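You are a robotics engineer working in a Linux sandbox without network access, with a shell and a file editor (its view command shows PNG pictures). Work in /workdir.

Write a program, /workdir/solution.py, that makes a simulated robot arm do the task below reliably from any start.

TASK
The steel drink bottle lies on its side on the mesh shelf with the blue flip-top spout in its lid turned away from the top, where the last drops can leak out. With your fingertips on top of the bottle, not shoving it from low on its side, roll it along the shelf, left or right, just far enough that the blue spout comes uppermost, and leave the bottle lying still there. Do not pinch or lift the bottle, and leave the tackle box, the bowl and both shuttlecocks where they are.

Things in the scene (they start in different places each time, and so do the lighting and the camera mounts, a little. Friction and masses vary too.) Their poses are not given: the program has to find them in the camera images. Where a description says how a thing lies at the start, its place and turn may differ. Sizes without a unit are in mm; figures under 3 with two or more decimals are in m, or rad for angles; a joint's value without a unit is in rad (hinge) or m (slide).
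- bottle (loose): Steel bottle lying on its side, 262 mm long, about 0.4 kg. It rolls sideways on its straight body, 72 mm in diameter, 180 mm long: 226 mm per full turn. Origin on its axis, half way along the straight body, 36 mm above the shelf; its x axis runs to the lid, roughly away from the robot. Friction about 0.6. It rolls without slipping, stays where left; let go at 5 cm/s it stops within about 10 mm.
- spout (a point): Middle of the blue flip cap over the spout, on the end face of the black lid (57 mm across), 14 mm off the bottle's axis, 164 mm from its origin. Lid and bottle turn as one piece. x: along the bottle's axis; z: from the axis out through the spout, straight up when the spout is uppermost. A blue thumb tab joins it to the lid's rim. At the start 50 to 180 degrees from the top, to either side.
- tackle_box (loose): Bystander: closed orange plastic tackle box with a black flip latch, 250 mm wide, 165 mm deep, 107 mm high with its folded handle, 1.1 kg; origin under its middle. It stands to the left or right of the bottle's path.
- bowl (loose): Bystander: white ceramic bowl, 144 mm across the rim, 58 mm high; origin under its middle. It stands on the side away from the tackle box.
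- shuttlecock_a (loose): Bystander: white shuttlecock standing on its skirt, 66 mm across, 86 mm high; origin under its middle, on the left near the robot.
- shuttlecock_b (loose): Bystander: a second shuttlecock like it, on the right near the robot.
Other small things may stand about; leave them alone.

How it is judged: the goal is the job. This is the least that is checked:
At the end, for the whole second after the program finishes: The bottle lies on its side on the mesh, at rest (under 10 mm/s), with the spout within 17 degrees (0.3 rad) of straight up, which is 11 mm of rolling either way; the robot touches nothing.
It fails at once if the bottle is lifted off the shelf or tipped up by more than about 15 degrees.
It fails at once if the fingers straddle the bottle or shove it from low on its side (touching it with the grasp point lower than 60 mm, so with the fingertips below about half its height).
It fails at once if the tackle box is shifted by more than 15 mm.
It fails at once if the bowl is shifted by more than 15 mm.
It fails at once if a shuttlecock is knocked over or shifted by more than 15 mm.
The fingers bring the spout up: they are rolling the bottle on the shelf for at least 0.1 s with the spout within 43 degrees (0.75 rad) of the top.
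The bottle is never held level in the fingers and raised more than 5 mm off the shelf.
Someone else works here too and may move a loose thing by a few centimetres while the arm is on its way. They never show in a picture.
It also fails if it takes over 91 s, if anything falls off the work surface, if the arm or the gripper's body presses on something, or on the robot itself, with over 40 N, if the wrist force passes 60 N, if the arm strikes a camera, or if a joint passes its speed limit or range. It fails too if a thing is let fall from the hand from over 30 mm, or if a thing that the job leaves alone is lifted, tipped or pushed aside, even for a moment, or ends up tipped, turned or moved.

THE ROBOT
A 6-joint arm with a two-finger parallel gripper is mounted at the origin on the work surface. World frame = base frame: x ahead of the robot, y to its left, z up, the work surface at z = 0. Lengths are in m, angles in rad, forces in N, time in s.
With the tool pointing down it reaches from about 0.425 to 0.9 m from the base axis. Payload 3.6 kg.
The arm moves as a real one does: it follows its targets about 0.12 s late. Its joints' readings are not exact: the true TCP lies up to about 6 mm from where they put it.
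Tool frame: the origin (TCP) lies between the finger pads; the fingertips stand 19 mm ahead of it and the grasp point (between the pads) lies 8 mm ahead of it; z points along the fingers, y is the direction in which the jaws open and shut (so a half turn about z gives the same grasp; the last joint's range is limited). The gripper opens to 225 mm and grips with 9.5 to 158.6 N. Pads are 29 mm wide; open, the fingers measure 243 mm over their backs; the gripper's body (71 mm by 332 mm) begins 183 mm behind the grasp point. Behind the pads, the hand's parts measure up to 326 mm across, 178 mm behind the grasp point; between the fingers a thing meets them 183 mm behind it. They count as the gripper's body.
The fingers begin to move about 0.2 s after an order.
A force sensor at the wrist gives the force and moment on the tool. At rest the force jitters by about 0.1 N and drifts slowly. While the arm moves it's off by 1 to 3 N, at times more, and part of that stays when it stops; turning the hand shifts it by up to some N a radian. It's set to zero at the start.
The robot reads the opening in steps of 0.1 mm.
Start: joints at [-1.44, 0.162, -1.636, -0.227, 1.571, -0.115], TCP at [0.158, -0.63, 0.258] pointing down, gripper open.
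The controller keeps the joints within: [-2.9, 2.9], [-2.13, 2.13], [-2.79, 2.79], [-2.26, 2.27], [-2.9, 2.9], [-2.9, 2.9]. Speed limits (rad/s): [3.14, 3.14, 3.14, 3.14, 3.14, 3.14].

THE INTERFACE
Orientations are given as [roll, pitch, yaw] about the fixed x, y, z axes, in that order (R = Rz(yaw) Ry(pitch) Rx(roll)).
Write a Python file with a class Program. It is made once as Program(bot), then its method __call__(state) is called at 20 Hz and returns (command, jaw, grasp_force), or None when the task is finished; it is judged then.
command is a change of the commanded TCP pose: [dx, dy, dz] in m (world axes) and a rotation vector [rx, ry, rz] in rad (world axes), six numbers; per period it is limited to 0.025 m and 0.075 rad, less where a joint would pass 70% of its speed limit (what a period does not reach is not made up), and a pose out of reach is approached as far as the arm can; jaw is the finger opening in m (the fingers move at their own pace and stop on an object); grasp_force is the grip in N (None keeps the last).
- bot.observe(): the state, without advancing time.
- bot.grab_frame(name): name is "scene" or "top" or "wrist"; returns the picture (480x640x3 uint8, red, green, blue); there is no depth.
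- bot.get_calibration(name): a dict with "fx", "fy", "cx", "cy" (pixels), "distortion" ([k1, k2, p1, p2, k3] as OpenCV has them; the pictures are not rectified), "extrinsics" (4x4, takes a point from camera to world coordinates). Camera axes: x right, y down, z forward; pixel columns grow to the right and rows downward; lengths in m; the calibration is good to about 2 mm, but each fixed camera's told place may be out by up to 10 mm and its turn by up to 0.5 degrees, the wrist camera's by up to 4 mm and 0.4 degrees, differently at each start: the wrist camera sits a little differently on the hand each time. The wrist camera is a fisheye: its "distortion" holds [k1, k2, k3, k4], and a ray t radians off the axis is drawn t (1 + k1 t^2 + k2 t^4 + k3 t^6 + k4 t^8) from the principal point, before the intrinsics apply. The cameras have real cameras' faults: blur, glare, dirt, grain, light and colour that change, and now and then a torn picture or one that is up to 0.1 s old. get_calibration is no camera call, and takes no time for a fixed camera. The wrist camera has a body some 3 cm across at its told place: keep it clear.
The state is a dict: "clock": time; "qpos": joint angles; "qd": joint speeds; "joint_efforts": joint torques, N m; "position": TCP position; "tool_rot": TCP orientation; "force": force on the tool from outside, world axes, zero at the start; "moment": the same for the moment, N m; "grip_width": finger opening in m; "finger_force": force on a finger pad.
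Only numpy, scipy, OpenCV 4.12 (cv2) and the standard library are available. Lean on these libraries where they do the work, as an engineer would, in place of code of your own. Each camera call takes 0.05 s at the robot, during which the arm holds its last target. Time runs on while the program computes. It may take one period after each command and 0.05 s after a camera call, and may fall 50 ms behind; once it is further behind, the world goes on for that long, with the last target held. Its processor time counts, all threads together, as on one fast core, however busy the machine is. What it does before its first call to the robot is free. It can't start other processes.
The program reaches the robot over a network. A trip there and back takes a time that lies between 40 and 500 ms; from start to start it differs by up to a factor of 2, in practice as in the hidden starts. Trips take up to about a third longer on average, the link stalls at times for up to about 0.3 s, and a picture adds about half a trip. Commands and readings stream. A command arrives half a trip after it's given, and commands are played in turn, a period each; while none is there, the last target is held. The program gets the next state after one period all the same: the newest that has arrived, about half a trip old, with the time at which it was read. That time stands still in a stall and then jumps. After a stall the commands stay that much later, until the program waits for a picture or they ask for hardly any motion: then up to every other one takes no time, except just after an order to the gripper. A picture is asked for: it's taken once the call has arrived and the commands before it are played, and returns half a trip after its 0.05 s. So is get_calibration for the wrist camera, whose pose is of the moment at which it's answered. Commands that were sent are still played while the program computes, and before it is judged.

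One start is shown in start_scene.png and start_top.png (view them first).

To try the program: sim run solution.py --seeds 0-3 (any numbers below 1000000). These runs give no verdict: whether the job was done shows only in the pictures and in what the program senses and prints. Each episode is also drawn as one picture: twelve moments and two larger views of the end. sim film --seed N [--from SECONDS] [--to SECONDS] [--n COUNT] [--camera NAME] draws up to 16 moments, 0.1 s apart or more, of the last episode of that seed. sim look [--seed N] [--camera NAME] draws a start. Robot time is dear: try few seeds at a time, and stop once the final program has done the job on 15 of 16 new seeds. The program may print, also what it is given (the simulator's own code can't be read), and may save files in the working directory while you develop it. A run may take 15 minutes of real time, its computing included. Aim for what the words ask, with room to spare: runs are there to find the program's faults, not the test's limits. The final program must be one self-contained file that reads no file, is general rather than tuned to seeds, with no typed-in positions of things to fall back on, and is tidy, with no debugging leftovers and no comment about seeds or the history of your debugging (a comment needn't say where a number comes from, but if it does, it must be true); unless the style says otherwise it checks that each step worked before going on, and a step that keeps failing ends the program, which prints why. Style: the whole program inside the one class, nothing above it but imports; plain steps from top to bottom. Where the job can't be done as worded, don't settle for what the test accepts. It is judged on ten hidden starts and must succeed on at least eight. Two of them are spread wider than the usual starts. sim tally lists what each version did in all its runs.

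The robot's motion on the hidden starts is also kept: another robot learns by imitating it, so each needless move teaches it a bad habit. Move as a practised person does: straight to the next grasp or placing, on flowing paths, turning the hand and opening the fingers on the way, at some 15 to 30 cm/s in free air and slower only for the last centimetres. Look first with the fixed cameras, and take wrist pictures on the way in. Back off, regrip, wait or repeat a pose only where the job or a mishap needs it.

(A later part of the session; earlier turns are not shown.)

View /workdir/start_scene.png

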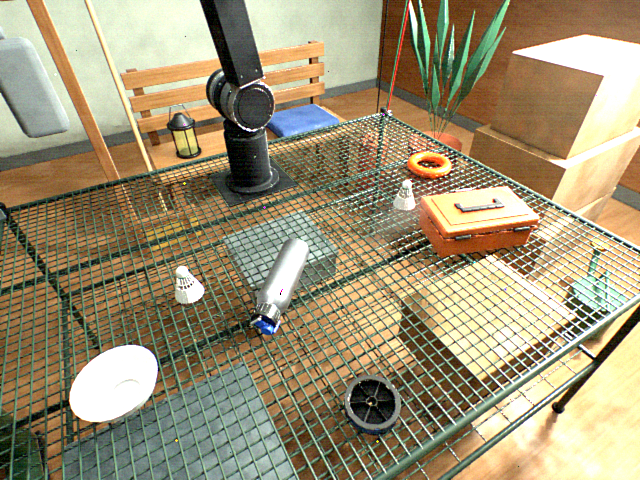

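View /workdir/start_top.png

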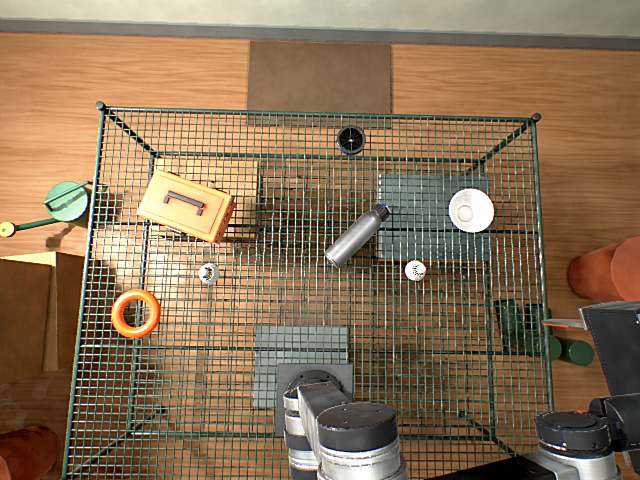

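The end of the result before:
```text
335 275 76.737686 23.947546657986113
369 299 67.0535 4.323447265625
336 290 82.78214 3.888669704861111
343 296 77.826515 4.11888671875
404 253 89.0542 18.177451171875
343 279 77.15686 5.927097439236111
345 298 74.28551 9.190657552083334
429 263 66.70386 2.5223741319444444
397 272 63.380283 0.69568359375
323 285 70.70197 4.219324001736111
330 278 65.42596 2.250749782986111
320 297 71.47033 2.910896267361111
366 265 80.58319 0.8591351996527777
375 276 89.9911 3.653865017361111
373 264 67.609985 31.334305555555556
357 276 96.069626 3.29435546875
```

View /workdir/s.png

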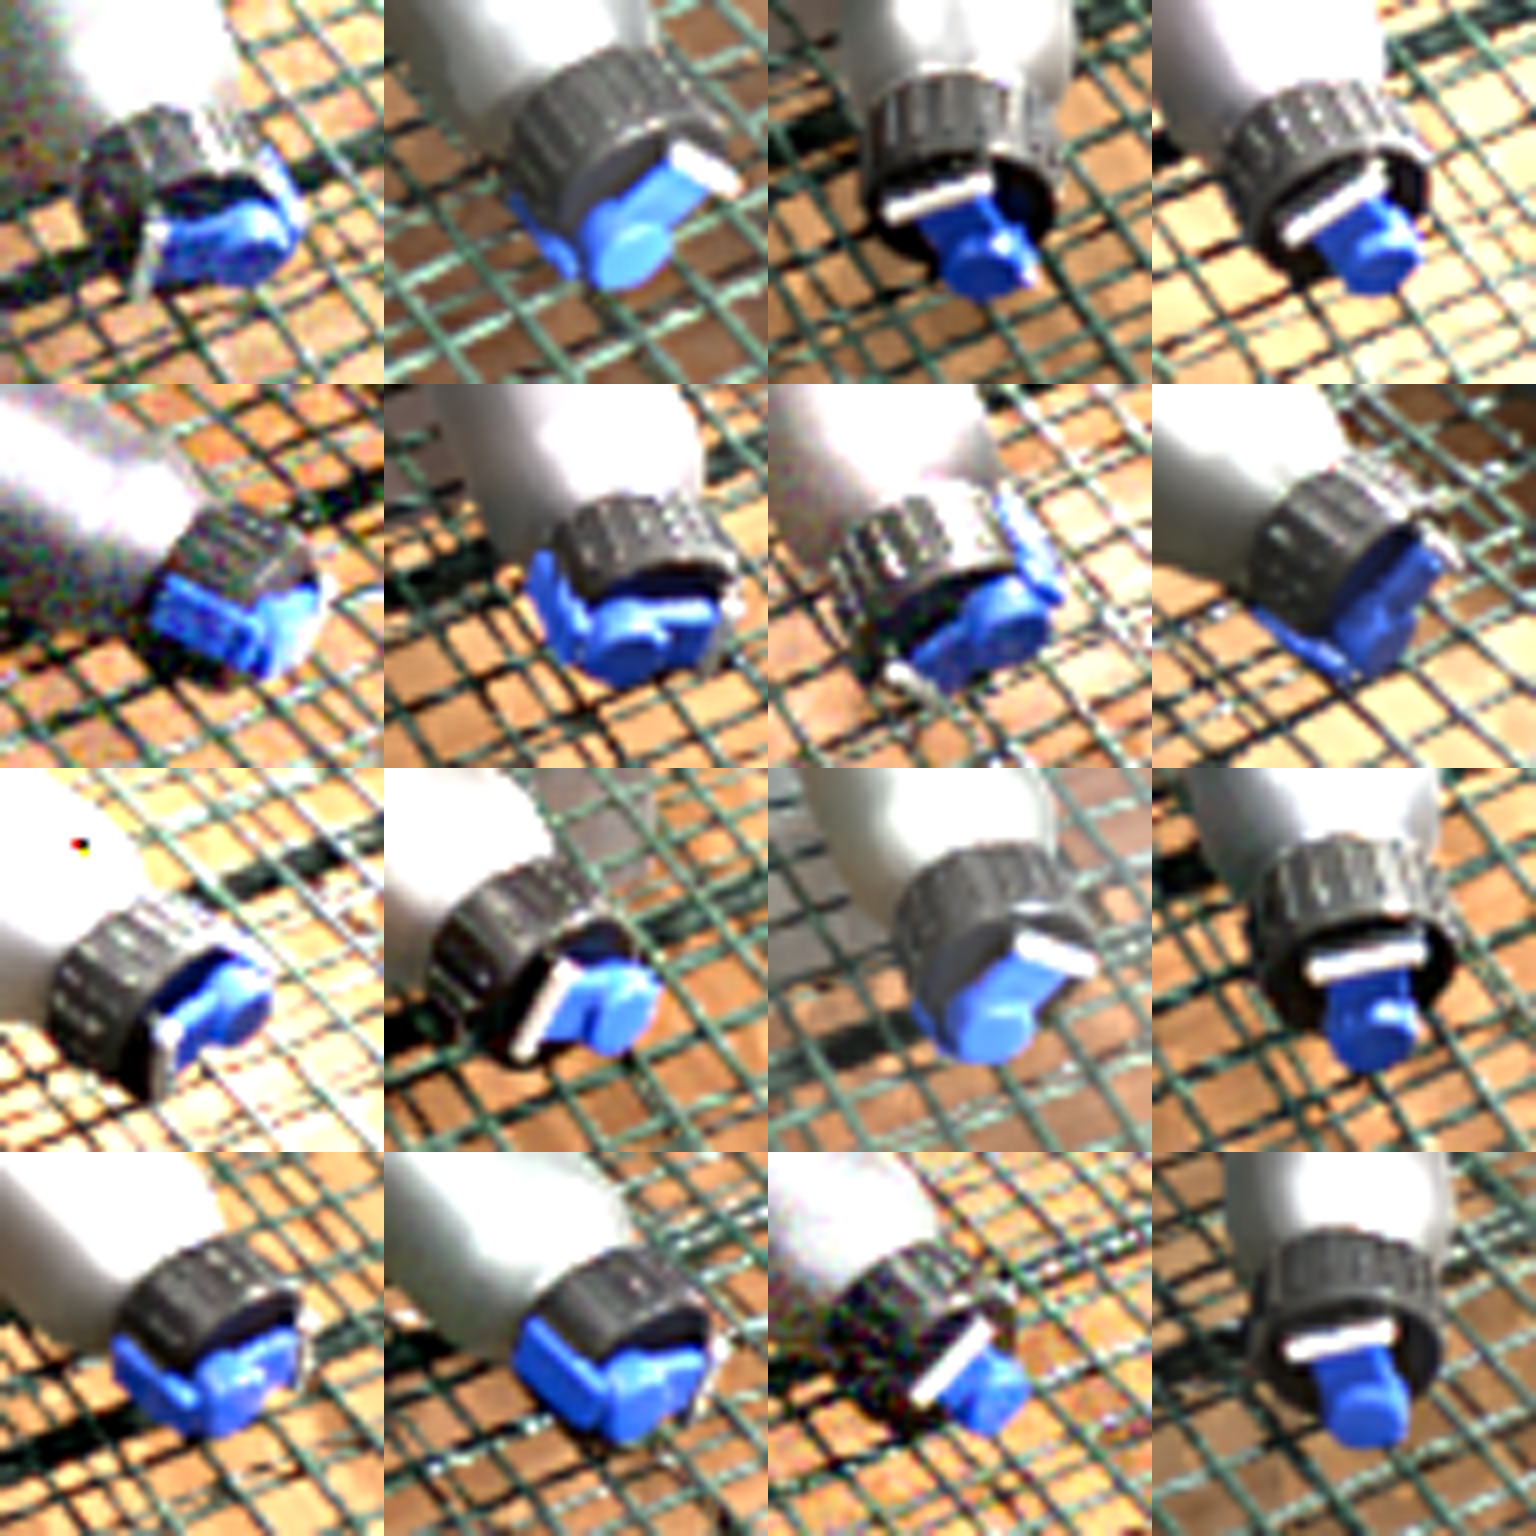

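```bash
cd /workdir; cat > h.py <<'E'
import pickle,numpy as np,cv2
d=pickle.load(open('data/s01.pkl','rb'))
def back(c,u,v,z):
    T=c['extrinsics'];r=T[:3,:3]@[(u-c['cx'])/c['fx'],(v-c['cy'])/c['fy'],1]
    return T[:3,3]+r*(z-T[2,3])/r[2]
a=back(d['ctop'],200+(679-480)/2,140+238/2,.036);b=back(d['ctop'],200+(691-480)/2,140+97/2,.036)
print(a,b,np.arctan2(*(b-a)[1::-1]),a+(b-a)/np.linalg.norm(b-a)*.09)
E
python3 h.py
```

```text
[0.43570584 0.07068133 0.036     ] [0.66808882 0.04814019 0.036     ] -0.09669743290848468 [0.5252854  0.06199212 0.036     ]
```

```bash
cd /workdir; mkdir -p ex; cat > ex1.py <<'E'
import numpy as np, pickle
from scipy.spatial.transform import Rotation as Rot
class Program:
    def __init__(s,bot):
        s.bot=bot; s.g=s.run(); s.log=[]; s.pics=[]; s.jaw=0.03
    def __call__(s,st):
        s.st=st
        c=next(s.g,None)
        if c is None:
            pickle.dump((s.log,s.pics),open('/workdir/ex/e1.pkl','wb')); return None
        s.log.append((dict(st),s.p.copy()))
        return c,s.jaw,20
    def go(s,p,yaw,T):
        n=int(T*20);p0=s.p.copy();y0=s.yaw
        for i in range(1,n+1):
            u=i/n;u=u*u*(3-2*u);q=p0+(np.array(p)-p0)*u;y=y0+(yaw-y0)*u
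            c=np.r_[q-s.p,0,0,y-s.yaw];s.p=q;s.yaw=y;yield c
    def snap(s):
        for n in['wrist','scene']:
            s.pics.append((n,s.bot.grab_frame(n),s.bot.get_calibration(n),s.bot.observe()))
    def run(s):
        s.p=s.st['position'].copy();s.yaw=s.st['tool_rot'][2]
        y=-np.pi/2-.097;c=np.array([.525,.062,0])
        yield from s.go([.5,-.3,.25],y,1.8)
        yield from s.go(c+[0,0,.2],y,1.8)
        yield from s.go(s.p,y,.4)
        s.snap()
        yield from s.go(c+[0,0,.105],y,1)
        yield from s.go(s.p,y,.4)
        s.snap()
        yield np.zeros(6)
        f0=s.st['force'].copy()
        while s.st['force'][2]-f0[2]<4 and s.p[2]>.08:
            s.p=s.p+[0,0,-.00015]; yield np.array([0,0,-.00015,0,0,0])
        yield from s.go(s.p,y,1)
        s.snap()
        t=np.array([.097,1,0]);p=s.p.copy()
        yield from s.go(p+t*.05,y,4)
        yield from s.go(s.p,y,.5)
        s.snap()
        yield from s.go(s.p+[0,0,.03],y,1)
        s.snap()
E
sim run ex1.py --seeds 1; cat > p1.py <<'E'
import pickle,numpy as np,cv2
np.set_printoptions(precision=2,suppress=True,linewidth=200)
log,pics=pickle.load(open('ex/e1.pkl','rb'))
for i,(st,p) in enumerate(log):
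    if i%3==0 and i>60: print(i,'%.2f'%st['clock'],p*1000,st['position']*1000,st['force'],st['moment'],'%.1f'%st['finger_force'])
cv2.imwrite('s.png',np.vstack([np.hstack([pics[i][1] for i in (0,2,4)]),np.hstack([pics[i][1] for i in (6,5,7)])])[...,::-1])
E
python3 p1.py
```

View /workdir/s.png

```text
seed 1: stopped at 15.94 s: the force at the wrist passed 60 N (15.94 s)
  peaks (forces smoothed over 0.04 s; joint_speed as a share of its limit): {'wrist_N': 60.01, 'joint_speed': 0.3}
seed 1 drawn, picture: /workdir/pics/film_17_1.png
1 run
Traceback (most recent call last):
  File "/workdir/p1.py", line 3, in <module>
    log,pics=pickle.load(open('ex/e1.pkl','rb'))
                         ~~~~^^^^^^^^^^^^^^^^^^
FileNotFoundError: [Errno 2] No such file or directory: 'ex/e1.pkl'
```

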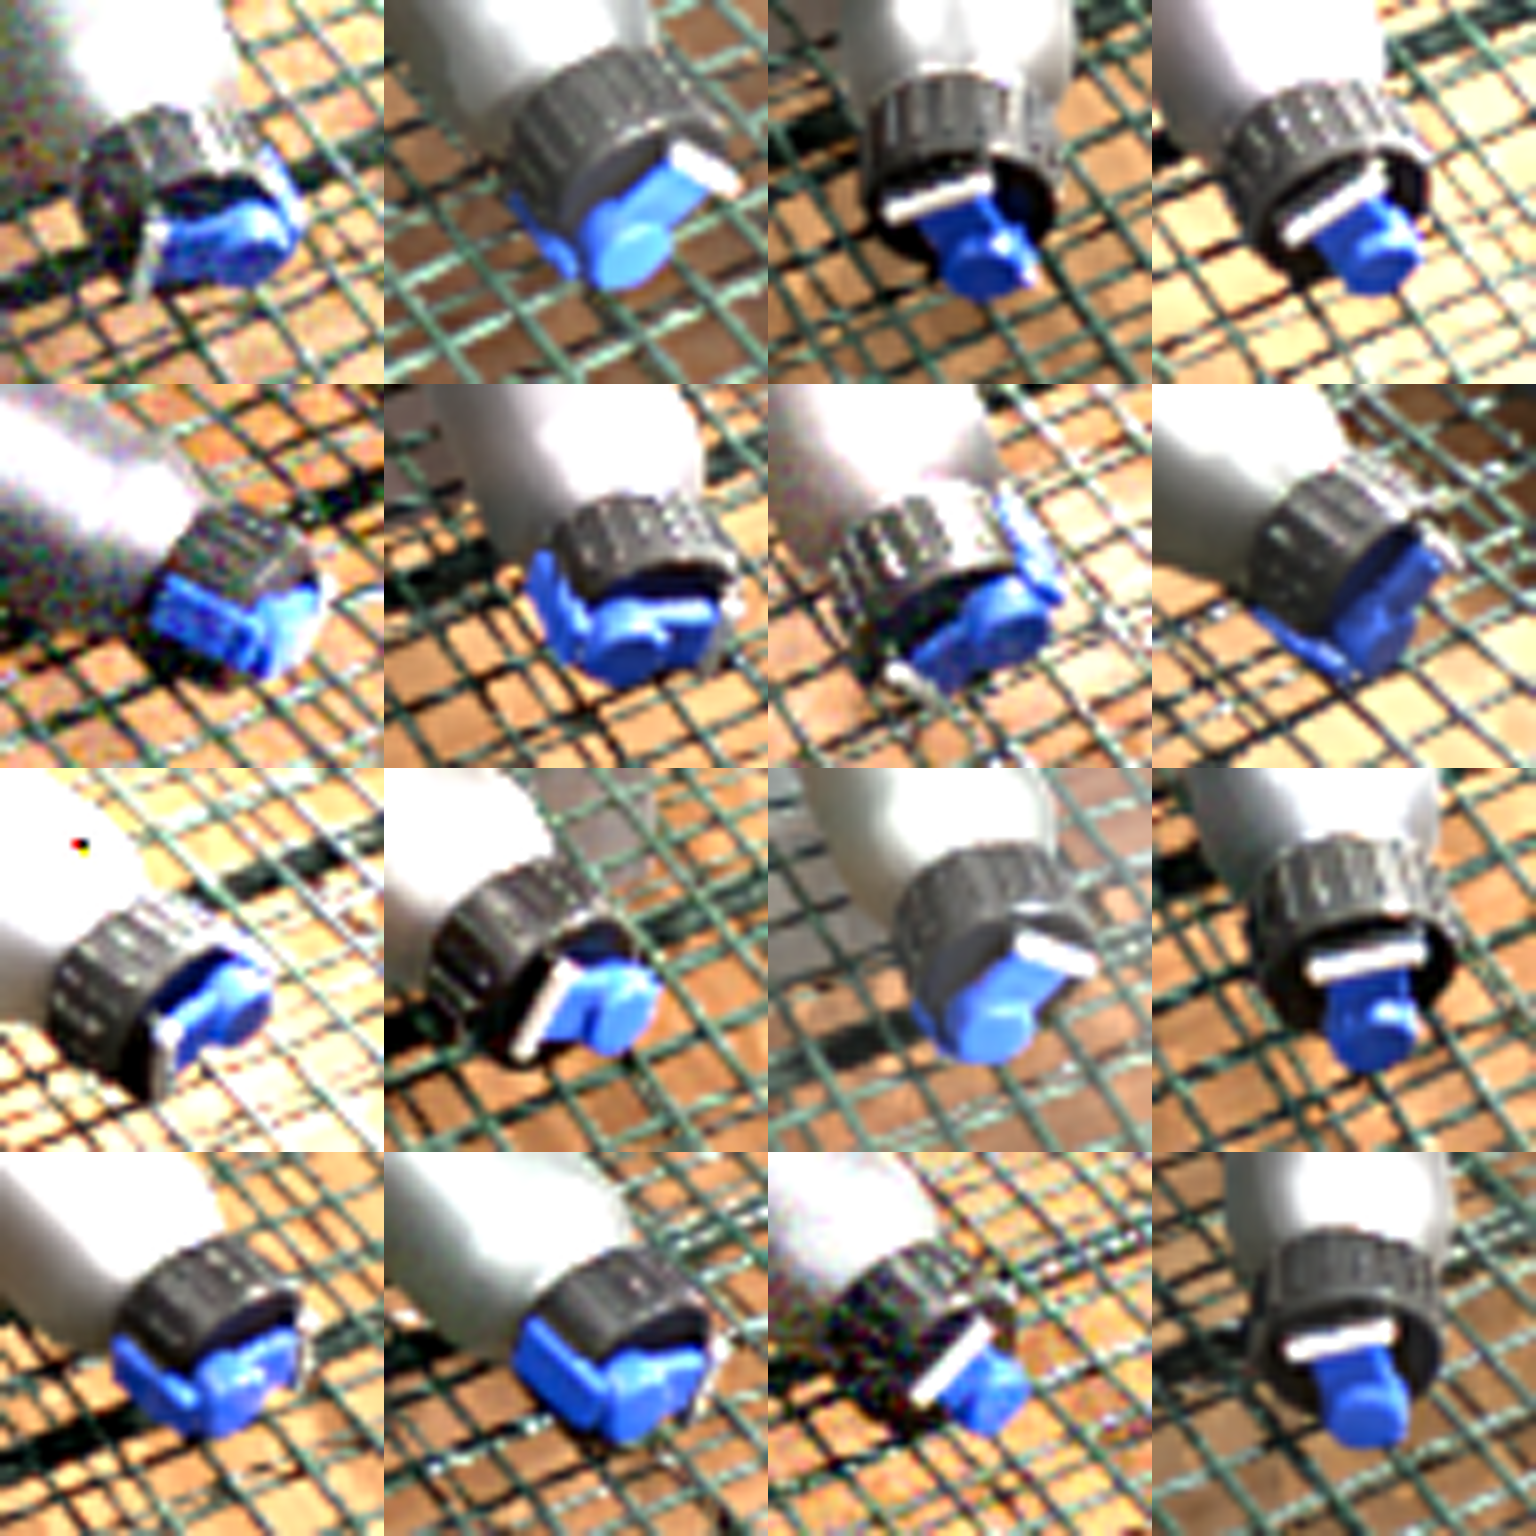

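View /workdir/pics/film_17_1.png

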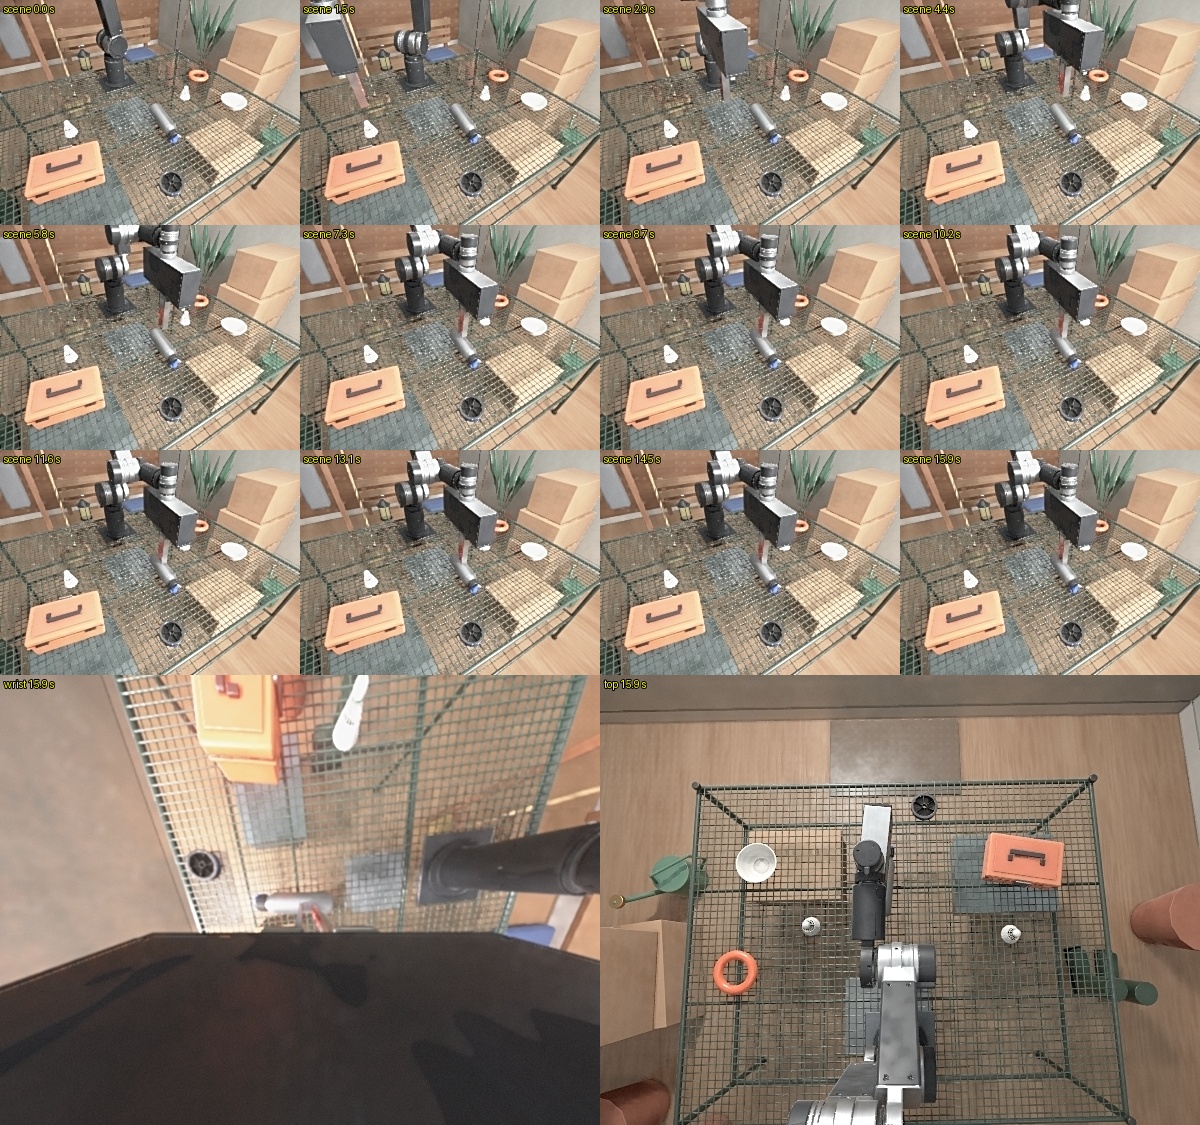

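```bash
cd /workdir; python3 - <<'E'
s=open('ex1.py').read()
s=s.replace("        if c is None:\n","        if c is None or np.linalg.norm(st['force'])>45:\n")
s=s.replace("-.00015","-.0001").replace("[0,0,.105]","[0,0,.1]").replace("<4 and","<2 and")
open('ex1.py','w').write(s)
E
sim run ex1.py --seeds 1; sed -i 's/^cv2.imwrite.*/cv2.imwrite("s.png",np.vstack([np.hstack([pics[min(i,len(pics)-1)][1] for i in r]) for r in((0,2,4),(6,5,7))])[...,::-1])/' p1.py; python3 p1.py
```

```text
seed 1: ran (23.58 s)
  peaks (forces smoothed over 0.04 s; joint_speed as a share of its limit): {'wrist_N': 44.69, 'joint_speed': 0.3}
seed 1 drawn, picture: /workdir/pics/film_18_1.png
1 run
63 3.03 [521.84  16.32 206.31] [515.59 -91.4  221.73] [-0.25 -0.24  0.07] [ 0.04 -0.02  0.  ] 0.0
66 3.17 [523.69  42.99 202.63] [518.27 -50.28 216.1 ] [-0.39 -0.18 -0.22] [ 0.07 -0.03 -0.  ] 0.0
69 3.33 [524.78  58.77 200.45] [521.32 -10.68 213.56] [-1.06  1.07  0.53] [ 0.16  0.02 -0.01] 0.0
72 3.48 [525.  62. 200.] [523.78  24.2  209.88] [-0.18  1.17 -0.29] [ 0.19  0.01 -0.01] 0.0
75 3.62 [525.  62. 200.] [525.2   46.91 206.59] [-0.34  1.1  -0.21] [ 0.22 -0.01 -0.01] 0.0
78 3.78 [525.  62. 200.] [525.41  59.87 202.84] [-0.6   1.74 -0.17] [ 0.22 -0.01 -0.01] 0.0
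81 5.02 [525.   62.  197.2] [525.04  61.71 200.53] [-0.98 -0.14  0.12] [ 0.02 -0.01 -0.01] 0.0
84 5.16 [525.    62.   184.38] [525.03  61.69 200.51] [-0.84 -0.28  0.03] [ 0.01 -0.01 -0.01] 0.0
87 5.31 [525.   62.  164.8] [525.11  61.71 200.51] [-1.23 -0.21  0.96] [ 0.01  0.03 -0.02] 0.0
90 5.46 [525.    62.   142.53] [525.3   61.7  195.01] [-0.69 -0.38  1.63] [ 0.01  0.   -0.01] 0.0
93 5.61 [525.   62.  121.6] [525.19  61.72 180.28] [-0.82  0.04  0.93] [ 0.01  0.   -0.02] 0.0
96 5.77 [525.    62.   106.08] [525.05  61.7  158.66] [-0.91 -0.08  0.36] [ 0.01 -0.01 -0.01] 0.0
99 5.92 [525.  62. 100.] [524.88  61.71 136.52] [-1.28 -0.08 -0.29] [ 0.02 -0.01 -0.02] 0.0
102 6.06 [525.  62. 100.] [524.67  61.75 117.84] [-0.38 -0.56 -0.2 ] [ 0.01 -0.02 -0.  ] 0.0
105 6.21 [525.  62. 100.] [524.45  61.71 104.31] [-0.96 -0.06 -0.87] [ 0.01 -0.01 -0.02] 0.0
108 6.36 [525.  62. 100.] [524.76  61.73 100.52] [-0.86 -0.07 -0.28] [ 0.02 -0.01 -0.01] 0.0
111 7.61 [525.   62.   99.7] [525.1   61.71 100.61] [-0.86 -0.1   0.36] [ 0.02 -0.   -0.01] 0.0
114 7.75 [525.   62.   99.4] [525.11  61.72 100.61] [-0.8  -0.44  0.39] [ 0.02 -0.01 -0.01] 0.0
117 7.91 [525.   62.   99.1] [525.14  61.7  100.62] [-0.98 -0.31  1.48] [ 0.    0.03 -0.02] 0.0
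120 8.06 [525.   62.   98.8] [524.99  61.75 100.01] [-0.88 -0.08  0.66] [ 0.01 -0.01 -0.01] 0.0
123 8.20 [525.   62.   98.5] [524.86  61.71  99.63] [-0.47 -0.09  0.41] [ 0.01 -0.01 -0.01] 0.0
126 8.36 [525.   62.   98.2] [524.99  61.73  99.46] [-0.54 -0.52  0.46] [ 0.   -0.01 -0.  ] 0.0
129 8.50 [525.   62.   97.9] [525.01  61.72  99.2 ] [-0.42 -0.23  0.6 ] [ 0.01 -0.01 -0.01] 0.0
132 8.66 [525.   62.   97.6] [525.03  61.75  98.94] [-0.95 -0.73  0.42] [-0.05 -0.   -0.02] 0.0
135 8.80 [525.   62.   97.3] [525.    61.96  98.65] [-0.93 -0.17  0.27] [ 0.02 -0.01 -0.01] 0.0
138 8.95 [525.  62.  97.] [525.    61.99  98.35] [-0.82 -0.22  0.45] [ 0.01 -0.01 -0.02] 0.0
141 9.11 [525.   62.   96.7] [524.99  61.98  98.01] [-0.74 -0.57  0.44] [ 0.01  0.   -0.02] 0.0
144 9.25 [525.   62.   96.4] [525.01  61.96  97.75] [-0.55 -0.15  0.5 ] [ 0.01 -0.01 -0.01] 0.0
147 9.40 [525.   62.   96.1] [525.    61.99  97.43] [-0.8  -0.25  0.31] [ 0.01 -0.01 -0.01] 0.0
150 9.55 [525.   62.   95.8] [524.96  61.99  97.12] [-0.64 -0.13  0.43] [ 0.02 -0.01 -0.01] 0.0
153 9.70 [525.   62.   95.5] [525.02  61.98  96.87] [-0.75 -0.18  0.65] [ 0.02 -0.   -0.  ] 0.0
156 9.86 [525.   62.   95.2] [525.    62.    96.53] [-0.94 -0.18  0.58] [ 0.01 -0.01 -0.01] 0.0
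159 10.00 [525.   62.   94.9] [524.99  61.99  96.22] [-0.88 -0.26  0.31] [ 0.01 -0.01 -0.01] 0.0
162 10.16 [525.   62.   94.6] [525.01  61.97  95.94] [-0.79 -0.56  0.53] [ 0.02 -0.01 -0.01] 0.0
165 10.30 [525.   62.   94.3] [525.01  62.01  95.66] [-0.67 -0.4   0.42] [ 0.01 -0.01 -0.01] 0.0
168 10.46 [525.  62.  94.] [524.99  61.97  95.33] [-0.67 -0.2   0.46] [ 0.01 -0.01 -0.01] 0.0
171 10.60 [525.   62.   93.7] [525.03  61.98  95.08] [-0.43 -0.35  0.43] [ 0.02 -0.01 -0.01] 0.0
174 10.75 [525.   62.   93.4] [525.01  61.99  94.76] [-0.41 -0.18  0.44] [ 0.01 -0.02 -0.  ] 0.0
177 10.91 [525.   62.   93.1] [525.01  61.97  94.44] [-0.29 -0.26  0.42] [ 0.02 -0.01 -0.01] 0.0
180 11.06 [525.   62.   92.8] [525.02  61.98  94.15] [-0.52 -0.21  0.32] [ 0.01 -0.01 -0.  ] 0.0
183 11.20 [525.   62.   92.5] [524.99  61.97  93.85] [-0.32 -0.3   0.35] [ 0.01 -0.02 -0.  ] 0.0
186 11.35 [525.   62.   92.2] [524.98  61.98  93.53] [-0.33 -0.35  0.13] [ 0.01 -0.01 -0.01] 0.0
189 11.50 [525.   62.   91.9] [525.01  61.99  93.24] [-0.47 -0.4   0.31] [ 0.01 -0.01 -0.01] 0.0
192 11.65 [525.   62.   91.6] [525.01  61.99  92.95] [-0.43 -0.44  0.24] [ 0.02 -0.01 -0.  ] 0.0
195 11.80 [525.   62.   91.3] [525.02  61.98  92.67] [-0.62 -0.54  0.14] [ 0.02 -0.01 -0.  ] 0.0
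198 11.95 [525.  62.  91.] [525.01  61.98  92.35] [-0.72 -0.65  0.29] [ 0.01 -0.01 -0.01] 0.0
201 12.10 [525.   62.   90.7] [525.02  61.99  92.06] [-0.51 -0.46  0.14] [ 0.01 -0.01 -0.  ] 0.0
204 12.26 [525.   62.   90.4] [524.99  61.99  91.72] [-0.67 -0.28  0.47] [ 0.02 -0.01 -0.01] 0.0
207 12.40 [525.   62.   90.2] [525.08  62.    91.54] [-2.17 -0.59  3.12] [ 0.03  0.51 -0.02] 1.3
210 12.55 [525.   62.   90.2] [525.15  61.99  91.41] [-7.54  0.19 11.01] [ 0.15  2.37 -0.06] 5.2
213 12.70 [525.   62.   90.2] [525.2   62.02  91.33] [-13.37   0.84  19.27] [ 0.28  4.42 -0.11] 9.2
216 12.85 [525.   62.   90.2] [525.22  61.99  91.31] [-14.53   1.16  20.99] [ 0.31  4.91 -0.13] 10.1
219 13.00 [525.   62.   90.2] [525.24  62.    91.34] [-14.7    0.84  20.93] [ 0.31  4.94 -0.12] 10.1
222 13.15 [525.   62.   90.2] [525.24  62.    91.34] [-14.92   0.86  20.88] [ 0.31  4.93 -0.12] 10.1
225 13.30 [525.   62.   90.2] [525.21  61.99  91.31] [-14.92   1.09  21.1 ] [ 0.31  4.93 -0.12] 10.1
228 14.55 [525.01  62.09  90.2 ] [525.21  61.99  91.32] [-14.82   0.96  20.86] [ 0.31  4.93 -0.13] 10.1
231 14.69 [525.05  62.56  90.2 ] [525.21  62.    91.31] [-14.76   0.78  20.69] [ 0.31  4.93 -0.12] 10.1
234 14.85 [525.14  63.4   90.2 ] [525.21  62.01  91.31] [-14.94   0.99  20.99] [ 0.31  4.93 -0.12] 10.1
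237 15.00 [525.25  64.58  90.2 ] [525.22  62.    91.31] [-14.72   0.93  20.81] [ 0.31  4.93 -0.12] 10.1
240 15.15 [525.39  66.06  90.2 ] [525.22  61.99  91.32] [-14.84   0.89  20.68] [ 0.32  4.94 -0.12] 10.1
243 15.29 [525.56  67.81  90.2 ] [525.24  61.99  91.28] [-15.91   1.18  26.17] [ 0.35  5.42 -0.14] 12.8
246 15.44 [525.76  69.81  90.2 ] [525.27  62.06  91.16] [-21.02   1.08  36.22] [ 0.28  7.26 -0.02] 17.7
249 15.59 [525.97  72.02  90.2 ] [525.35  63.16  91.18] [-19.16   0.85  37.83] [0.17 6.49 0.  ] 18.8
252 15.74 [526.2   74.41  90.2 ] [525.44  64.82  91.14] [-16.09   1.    40.28] [-0.    5.4   0.02] 20.1
255 15.89 [526.45  76.95  90.2 ] [525.56  66.69  91.11] [-12.23   0.33  42.46] [-0.2   4.03  0.04] 21.3
258 16.05 [526.71  79.6   90.2 ] [525.75  68.98  91.09] [-11.19   0.34  42.72] [-0.2   3.7   0.03] 21.2
261 16.19 [526.97  82.34  90.2 ] [525.96  71.28  91.06] [-11.12   0.58  41.91] [-0.09  3.71  0.  ] 20.8
264 16.34 [527.24  85.13  90.2 ] [526.2   73.87  91.  ] [-10.48   0.99  40.23] [ 0.04  3.53 -0.  ] 20.0
267 16.49 [527.52  87.94  90.2 ] [526.42  76.58  90.87] [-9.67  1.6  37.73] [ 0.19  3.1  -0.01] 18.7
270 16.64 [527.79  90.74  90.2 ] [526.68  79.32  90.77] [-7.44  1.85 34.35] [ 0.32  2.5  -0.01] 16.9
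273 16.80 [528.06  93.5   90.2 ] [526.94  82.28  90.64] [-5.62  1.7  29.88] [0.4  1.7  0.01] 14.8
276 16.94 [528.32  96.18  90.2 ] [526.76  84.8   89.95] [ 2.09 -0.13  8.01] [-0.04 -0.95  0.03] 3.9
279 17.09 [528.57  98.76  90.2 ] [526.48  87.46  89.23] [ 3.17 -0.28  8.47] [-0.04 -1.4   0.05] 4.2
282 17.25 [528.8 101.2  90.2] [526.67  90.34  89.07] [2.96 0.03 7.14] [ 0.01 -1.3   0.05] 3.5
285 17.39 [529.02 103.47  90.2 ] [526.87  92.84  88.95] [ 3.03 -0.39  5.86] [ 0.04 -1.27  0.05] 2.9
288 17.54 [529.22 105.55  90.2 ] [527.12  95.39  88.9 ] [2.73 0.1  5.1 ] [ 0.04 -1.25  0.04] 2.4
291 17.70 [529.4  107.39  90.2 ] [527.7   98.5   89.14] [0.8  0.12 1.53] [ 0.01 -0.5   0.01] 0.8
294 17.85 [529.56 108.96  90.2 ] [527.94 102.05  89.42] [-0.33 -0.03  0.32] [ 0.03 -0.01 -0.01] 0.0
297 17.99 [529.68 110.24  90.2 ] [528.73 104.76  90.06] [-0.81 -0.23  0.14] [ 0.03 -0.02 -0.01] 0.0
300 18.14 [529.77 111.2   90.2 ] [529.25 106.95  90.46] [-0.49 -0.64  0.24] [ 0.02 -0.01 -0.01] 0.0
303 18.29 [529.83 111.79  90.2 ] [529.55 108.61  90.64] [-0.53 -0.59  0.2 ] [ 0.03 -0.01 -0.  ] 0.0
306 18.44 [529.85 112.    90.2 ] [529.75 109.8   90.7 ] [-0.88 -0.28  0.65] [ 0.03 -0.01 -0.02] 0.0
309 18.59 [529.85 112.    90.2 ] [529.83 110.68  90.71] [-0.82 -0.24  0.18] [ 0.02 -0.   -0.01] 0.0
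312 18.75 [529.85 112.    90.2 ] [529.91 111.2   90.73] [-0.6  -0.57  0.38] [ 0.02 -0.   -0.  ] 0.0
315 18.89 [529.85 112.    90.2 ] [529.9  111.29  90.71] [-0.64 -0.56  0.15] [ 0.03 -0.01 -0.01] 0.0
318 20.12 [529.85 112.    91.04] [529.89 111.71  90.73] [-0.72 -0.73  0.32] [ 0.01 -0.01 -0.01] 0.0
321 20.28 [529.85 112.    94.89] [529.9  111.72  90.74] [-0.71 -0.74  0.25] [ 0.02 -0.01 -0.01] 0.0
324 20.43 [529.85 112.   100.76] [529.87 111.73  90.72] [-0.35 -0.73  0.18] [ 0.02 -0.02 -0.01] 0.0
327 20.57 [529.85 112.   107.44] [529.19 111.67  90.52] [-0.65 -0.82  0.34] [ 0.02 -0.03 -0.  ] 0.0
330 20.73 [529.85 112.   113.72] [528.69 111.61  93.68] [-0.85 -0.73 -0.16] [ 0.01 -0.03 -0.01] 0.0
333 20.88 [529.85 112.   118.38] [529.44 111.69 101.37] [-1.1  -0.92 -0.21] [ 0.02 -0.02 -0.01] 0.0
336 21.02 [529.85 112.   120.2 ] [529.78 111.72 109.  ] [-0.58 -0.31  0.42] [ 0.02 -0.02 -0.01] 0.0
```

View /workdir/s.png

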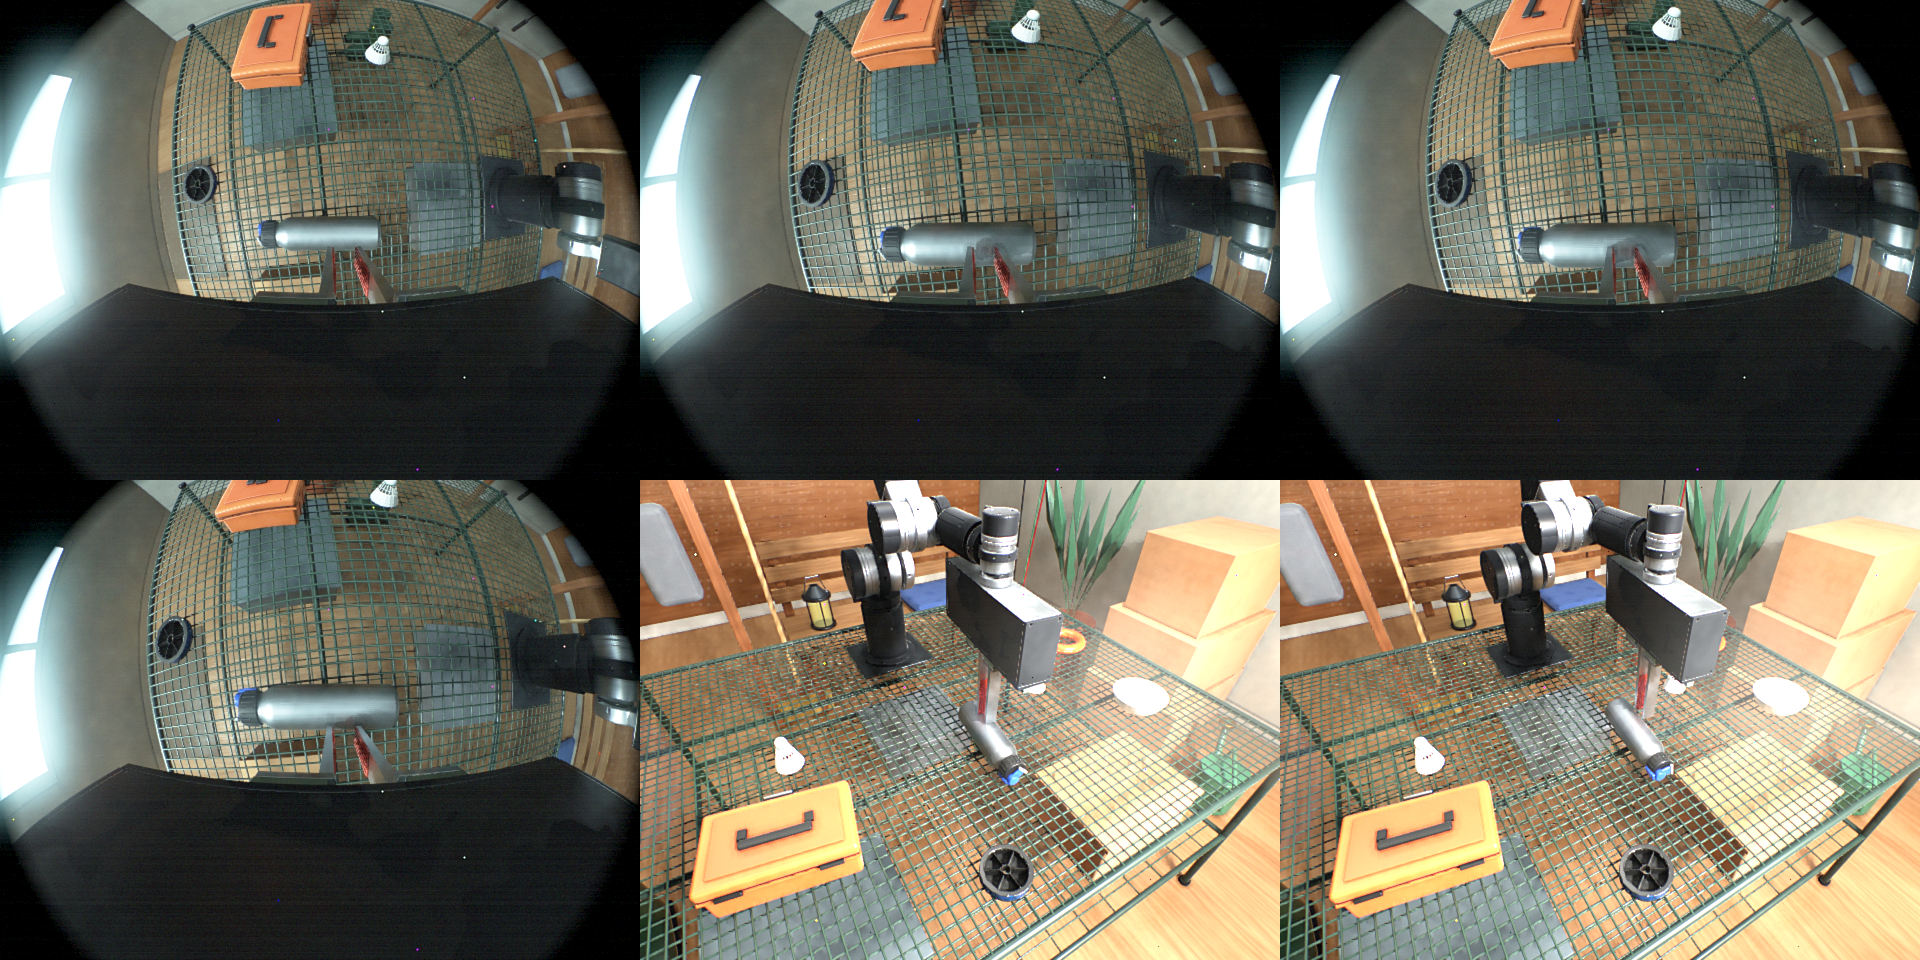

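```bash
cd /workdir; cat > p2.py <<'E'
import pickle,numpy as np,cv2
np.set_printoptions(precision=2,suppress=True,linewidth=220)
log,pics=pickle.load(open('ex/e1.pkl','rb'))
q0=log[204][0]['qpos'];e0=log[204][0]['joint_efforts'];print(q0,e0)
for i,(st,p) in enumerate(log):
    if (i%3==0 and 195<i<322) or 272<i<280: print(i,'%.2f'%st['clock'],(st['qpos']-q0)*1000,st['joint_efforts']-e0,st['force'],(st['tool_rot']-log[204][0]['tool_rot'])%(2*np.pi)*1000 if 0 else '')
cv2.imwrite('s.png',np.vstack([np.hstack([cv2.resize(pics[i][1][200:310,220:420],None,fx=4,fy=4,interpolation=cv2.INTER_CUBIC) for i in r]) for r in ((2,4),(6,8))]+[np.hstack([cv2.resize(pics[i][1][185:295,240:440],None,fx=4,fy=4,interpolation=cv2.INTER_CUBIC) for i in (1,9)])])[...,::-1])
E
python3 p2.py
```

View /workdir/s.png

```text
[-0.02  0.1  -2.27 -0.8   1.57  1.64] [-13.55 -11.98  16.84 -17.98  -2.09   0.71]
198 11.95 [-0.05 -1.33  1.04  2.36  0.03 -0.  ] [2.4  0.06 0.04 0.04 0.07 0.05] [-0.72 -0.65  0.29] 
201 12.10 [-0.03 -0.7   0.56  1.22  0.03 -0.05] [ 1.23  0.03 -0.02  0.01  0.08  0.03] [-0.51 -0.46  0.14] 
204 12.26 [0. 0. 0. 0. 0. 0.] [0. 0. 0. 0. 0. 0.] [-0.67 -0.28  0.47] 
207 12.40 [ 0.02  0.53 -0.34 -1.09  0.01 -0.02] [-1.06  1.01 -0.33  0.1  -0.04 -0.02] [-2.17 -0.59  3.12] 
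210 12.55 [-0.01  0.9  -0.72 -2.1   0.01 -0.01] [-1.69  3.78 -0.71 -0.08 -0.05 -0.01] [-7.54  0.19 11.01] 
213 12.70 [ 0.03  1.12 -1.13 -3.06  0.04  0.01] [-1.72  6.54 -0.92 -0.35 -0.07 -0.04] [-13.37   0.84  19.27] 
216 12.85 [-0.01  1.14 -1.32 -3.41  0.02 -0.01] [-1.72  6.9  -0.92 -0.49 -0.06 -0.02] [-14.53   1.16  20.99] 
219 13.00 [ 0.    1.11 -1.34 -3.47  0.04  0.01] [-1.74  6.87 -0.9  -0.48 -0.06 -0.05] [-14.7    0.84  20.93] 
222 13.15 [ 0.01  1.11 -1.34 -3.48  0.03  0.04] [-1.74  6.85 -0.87 -0.48 -0.04 -0.02] [-14.92   0.86  20.88] 
225 13.30 [-0.01  1.13 -1.35 -3.43  0.03  0.03] [-1.72  6.82 -0.91 -0.48 -0.09 -0.05] [-14.92   1.09  21.1 ] 
228 14.55 [-0.01  1.11 -1.35 -3.42  0.02  0.03] [-1.76  6.82 -0.94 -0.46 -0.02 -0.02] [-14.82   0.96  20.86] 
231 14.69 [ 0.    1.12 -1.36 -3.43  0.04 -0.01] [-1.71  6.83 -0.89 -0.49 -0.06 -0.05] [-14.76   0.78  20.69] 
234 14.85 [ 0.04  1.15 -1.36 -3.46  0.02  0.02] [-1.36  6.97 -0.84 -0.48 -0.05 -0.01] [-14.94   0.99  20.99] 
237 15.00 [ 0.01  1.15 -1.33 -3.43  0.02 -0.03] [ 2.18  8.05 -0.25 -0.43 -0.04  0.2 ] [-14.72   0.93  20.81] 
240 15.15 [ 0.    1.13 -1.34 -3.45  0.    0.01] [ 8.98 10.33  1.05 -0.39 -0.05  0.67] [-14.84   0.89  20.68] 
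243 15.29 [-0.03  1.26 -1.29 -3.49  0.04  0.01] [18.07  9.19  2.83 -0.22 -0.04  1.39] [-15.91   1.18  26.17] 
246 15.44 [ 0.27  1.63 -1.3  -3.8  -0.18  2.72] [24.75 13.31  5.36  0.66  0.24  1.18] [-21.02   1.08  36.22] 
249 15.59 [ 2.72  2.   -1.24 -4.56 -0.67  5.61] [24.99 14.86  8.39  2.15  0.35  1.19] [-19.16   0.85  37.83] 
252 15.74 [ 6.01  2.59 -1.2  -5.61 -0.85  9.06] [25.29 16.63 12.01  4.04  0.48  1.21] [-16.09   1.    40.28] 
255 15.89 [ 9.79  3.3  -1.13 -6.86 -1.14 12.83] [25.62 18.59 16.05  6.24  0.6   1.23] [-12.23   0.33  42.46] 
258 16.05 [14.28  4.28 -0.5  -7.66 -1.3  17.39] [25.61 18.6  17.3   7.45  0.68  1.24] [-11.19   0.34  42.72] 
261 16.19 [18.63  5.42  0.69 -7.65 -1.26 21.8 ] [25.41 18.17 17.73  7.79  0.68  1.18] [-11.12   0.58  41.91] 
264 16.34 [23.56  6.82  2.1  -7.63 -1.27 26.72] [25.28 17.41 18.25  8.24  0.64  1.2 ] [-10.48   0.99  40.23] 
267 16.49 [28.68  8.4   3.56 -7.64 -1.23 31.8 ] [25.15 16.33 18.82  8.67  0.67  1.17] [-9.67  1.6  37.73] 
270 16.64 [33.87 10.02  5.14 -7.64 -1.22 36.98] [25.15 14.9  19.38  9.09  0.68  1.19] [-7.44  1.85 34.35] 
273 16.80 [39.47 11.83  6.83 -7.66 -1.22 42.53] [25.18 13.1  20.1   9.6   0.67  1.19] [-5.62  1.7  29.88] 
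274 16.84 [40.93 12.39  7.25 -7.65 -1.18 43.98] [25.22 12.62 20.3   9.73  0.67  1.21] [-4.79  1.89 28.49] 
275 16.90 [42.93 13.2   7.84 -7.66 -1.21 46.05] [25.92 10.08 20.81  9.95  0.67  1.21] [-0.68  1.16 21.77] 
276 16.94 [44.29 14.11  7.95 -7.57 -1.29 47.53] [26.82  2.42 23.91 10.11  0.67  1.24] [ 2.09 -0.13  8.01] 
277 17.00 [46.21 15.1   7.94 -7.62 -1.24 49.47] [27.04  4.61 26.33 10.29  0.66  1.23] [ 4.22 -0.26 10.2 ] 
278 17.05 [47.9  15.78  8.38 -7.57 -1.26 51.24] [26.86  4.14 24.89 10.49  0.65  1.24] [ 3.38 -0.2   9.13] 
279 17.09 [49.33 16.33  8.88 -7.57 -1.28 52.68] [26.83  4.06 25.09 10.62  0.67  1.2 ] [ 3.17 -0.28  8.47] 
282 17.25 [54.74 18.14 10.56 -7.54 -1.25 58.09] [26.75  3.28 25.9  11.18  0.66  1.23] [2.96 0.03 7.14] 
285 17.39 [59.44 19.72 12.05 -7.55 -1.25 62.78] [26.7   2.63 26.57 11.67  0.64  1.2 ] [ 3.03 -0.39  5.86] 
288 17.54 [64.25 21.28 13.7  -7.53 -1.26 67.6 ] [26.72  1.97 27.15 12.17  0.67  1.25] [2.73 0.1  5.1 ] 
291 17.70 [70.04 23.14 16.93 -6.15 -1.24 73.4 ] [26.84 -0.13 30.35 14.44  0.96  1.18] [0.8  0.12 1.53] 
294 17.85 [76.67 24.76 21.42 -1.94 -1.23 78.51] [26.45 -1.61 32.27 13.28  1.37  1.15] [-0.33 -0.03  0.32] 
297 17.99 [81.71 25.94 24.84 -0.4  -1.29 82.5 ] [26.43 -1.45 32.04 13.43  1.74  1.16] [-0.81 -0.23  0.14] 
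300 18.14 [85.73 26.94 27.26  0.55 -1.27 86.02] [26.5  -1.61 32.08 13.42  2.15  1.16] [-0.49 -0.64  0.24] 
303 18.29 [88.77 27.82 28.89  1.12 -1.24 88.93] [26.49 -1.66 32.12 13.42  2.51  1.15] [-0.53 -0.59  0.2 ] 
306 18.44 [90.97 28.58 30.01  1.39 -1.24 91.19] [26.46 -1.77 32.15 13.39  2.96  1.15] [-0.88 -0.28  0.65] 
309 18.59 [92.6  29.1  30.73  1.63 -1.26 92.83] [26.45 -1.79 32.14 13.38  3.31  1.12] [-0.82 -0.24  0.18] 
312 18.75 [93.54 29.44 31.19  1.72 -1.24 93.83] [26.43 -1.85 32.14 13.36  3.81  1.17] [-0.6  -0.57  0.38] 
315 18.89 [93.73 29.54 31.25  1.73 -1.28 94.06] [26.48 -1.8  32.14 13.38  4.12  1.1 ] [-0.64 -0.56  0.15] 
318 20.12 [93.73 29.53 31.29  1.76 -0.14 94.1 ] [26.48 -1.83 32.16 13.4   3.81  1.12] [-0.72 -0.73  0.32] 
321 20.28 [93.75 29.5  31.3   1.76 -0.14 94.06] [26.5  -1.79 32.2  13.44  3.83  1.15] [-0.71 -0.74  0.25]
```

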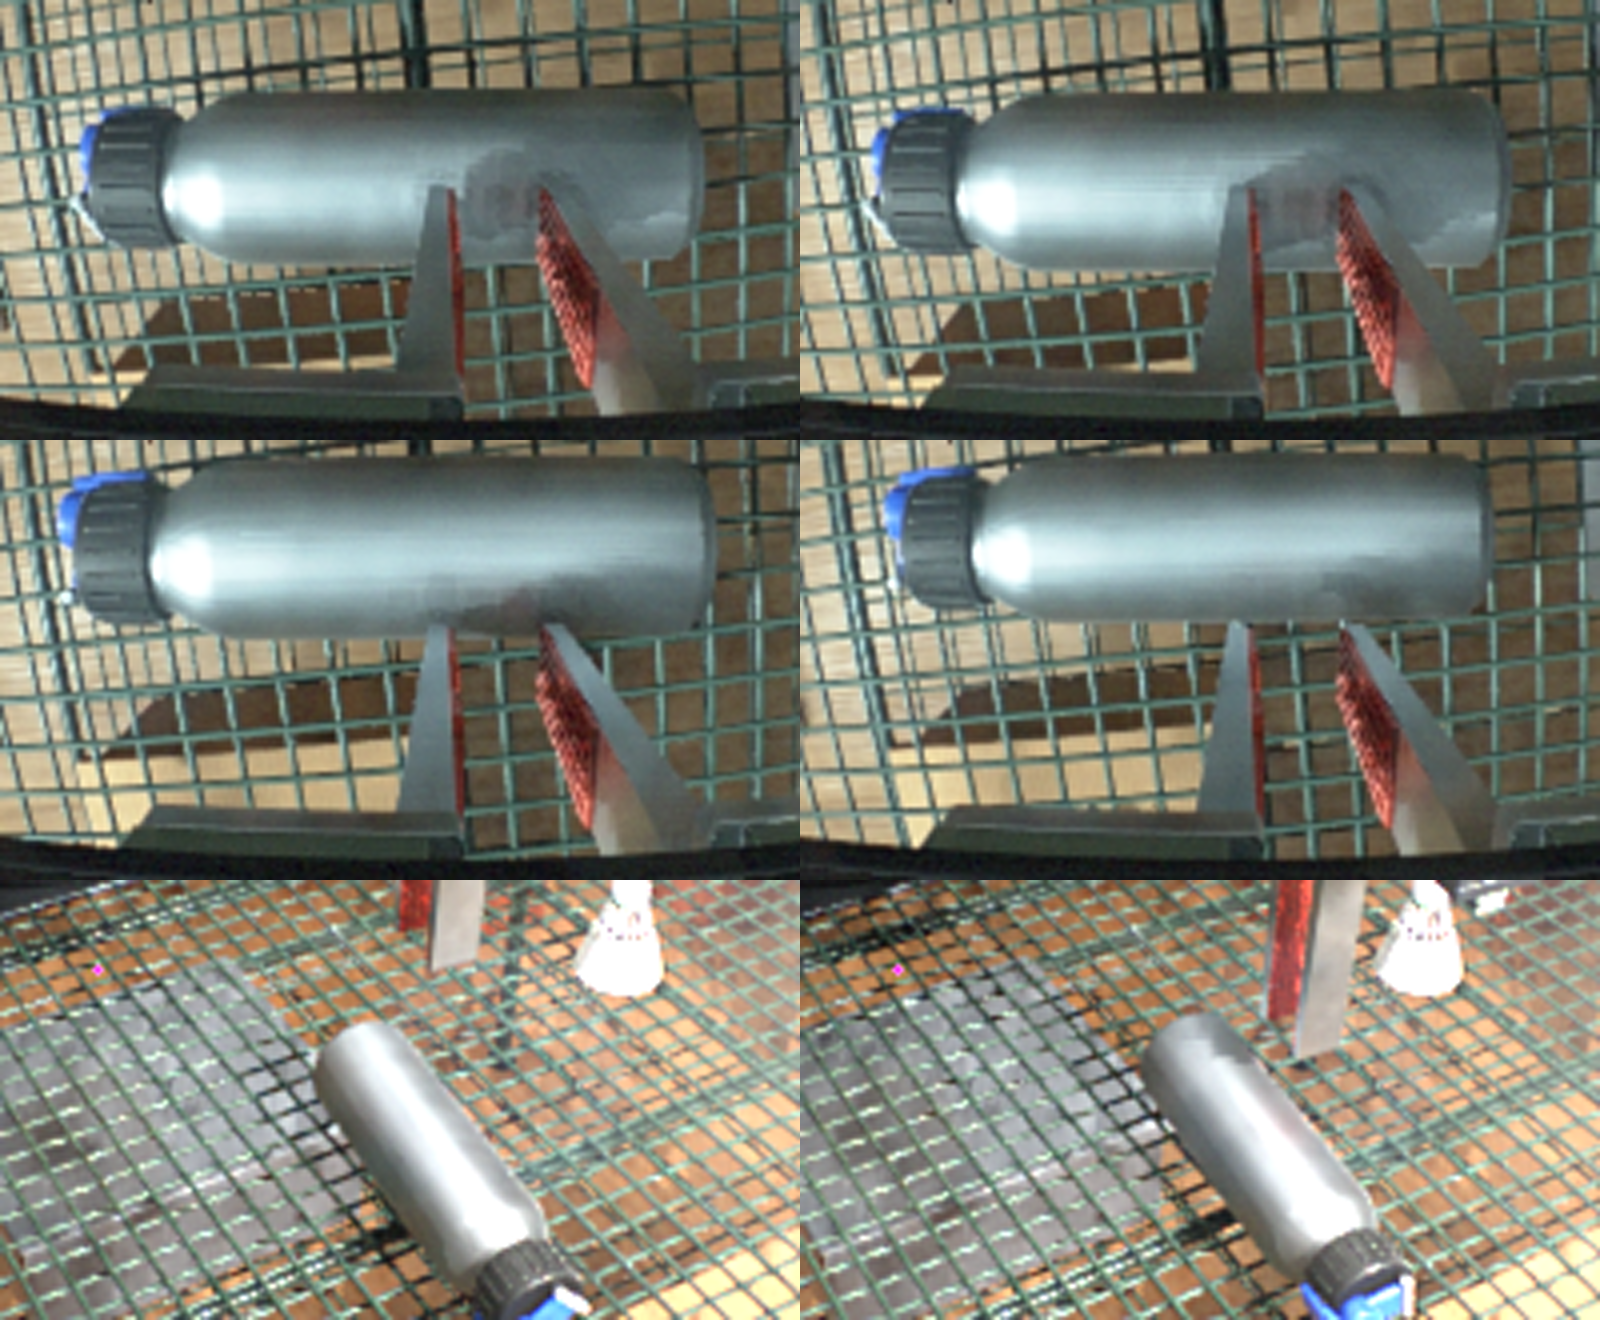

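```bash
cd /workdir; cat > kin.py <<'E'
import pickle,numpy as np
from scipy.optimize import least_squares
def fk(q,P):
    L1,L2,L3,h,d,Lt=P
    q1,q2,q3,q4,q5=q[...,:5].T
    a=q2-q3+q4-np.pi/2
    r=L1*np.sin(q2)+L2*np.sin(q2-q3)+L3*np.cos(a)-Lt*np.sin(a)
    z=h+L1*np.cos(q2)+L2*np.cos(q2-q3)-L3*np.sin(a)-Lt*np.cos(a)
    return np.stack([r*np.cos(q1)-d*np.sin(q1),r*np.sin(q1)+d*np.cos(q1),z],-1)
if __name__=='__main__':
    import matplotlib; matplotlib.use('Agg'); import matplotlib.pyplot as plt
    log,pics=pickle.load(open('ex/e1.pkl','rb'))
    Q=np.array([s['qpos'] for s,p in log]);X=np.array([s['position'] for s,p in log]);C=np.array([p for s,p in log]);T=np.array([s['joint_efforts'] for s,p in log])
    r=least_squares(lambda P:(fk(Q,P)-X).ravel(),[.45,.45,.1,.2,.1,.4]);P=r.x;print(P,np.abs(r.fun).max(),r.fun.std())
    full=lambda q:np.array([q[0],q[1],q[2],np.pi/2-q[1]+q[2],np.pi/2,0])
    QC=np.array([full(least_squares(lambda q:fk(full(q),P)-c,Q[i,:3]).x) for i,c in enumerate(C)])
    f,a=plt.subplots(4,2,figsize=(18,14))
    for j in range(4):
        a[j,0].plot((np.roll(QC,9,0)-Q)[110:325,j]*1000);a[j,0].plot((QC-Q)[110:325,j]*1000);a[j,0].set_ylim(-10,15);a[j,0].grid();a[j,1].plot(T[110:325,j]);a[j,1].grid()
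    plt.savefig('s.png')
E
python3 kin.py
```

```text
Traceback (most recent call last):
  File "/workdir/kin.py", line 11, in <module>
    import matplotlib; matplotlib.use('Agg'); import matplotlib.pyplot as plt
    ^^^^^^^^^^^^^^^^^
ModuleNotFoundError: No module named 'matplotlib'
```

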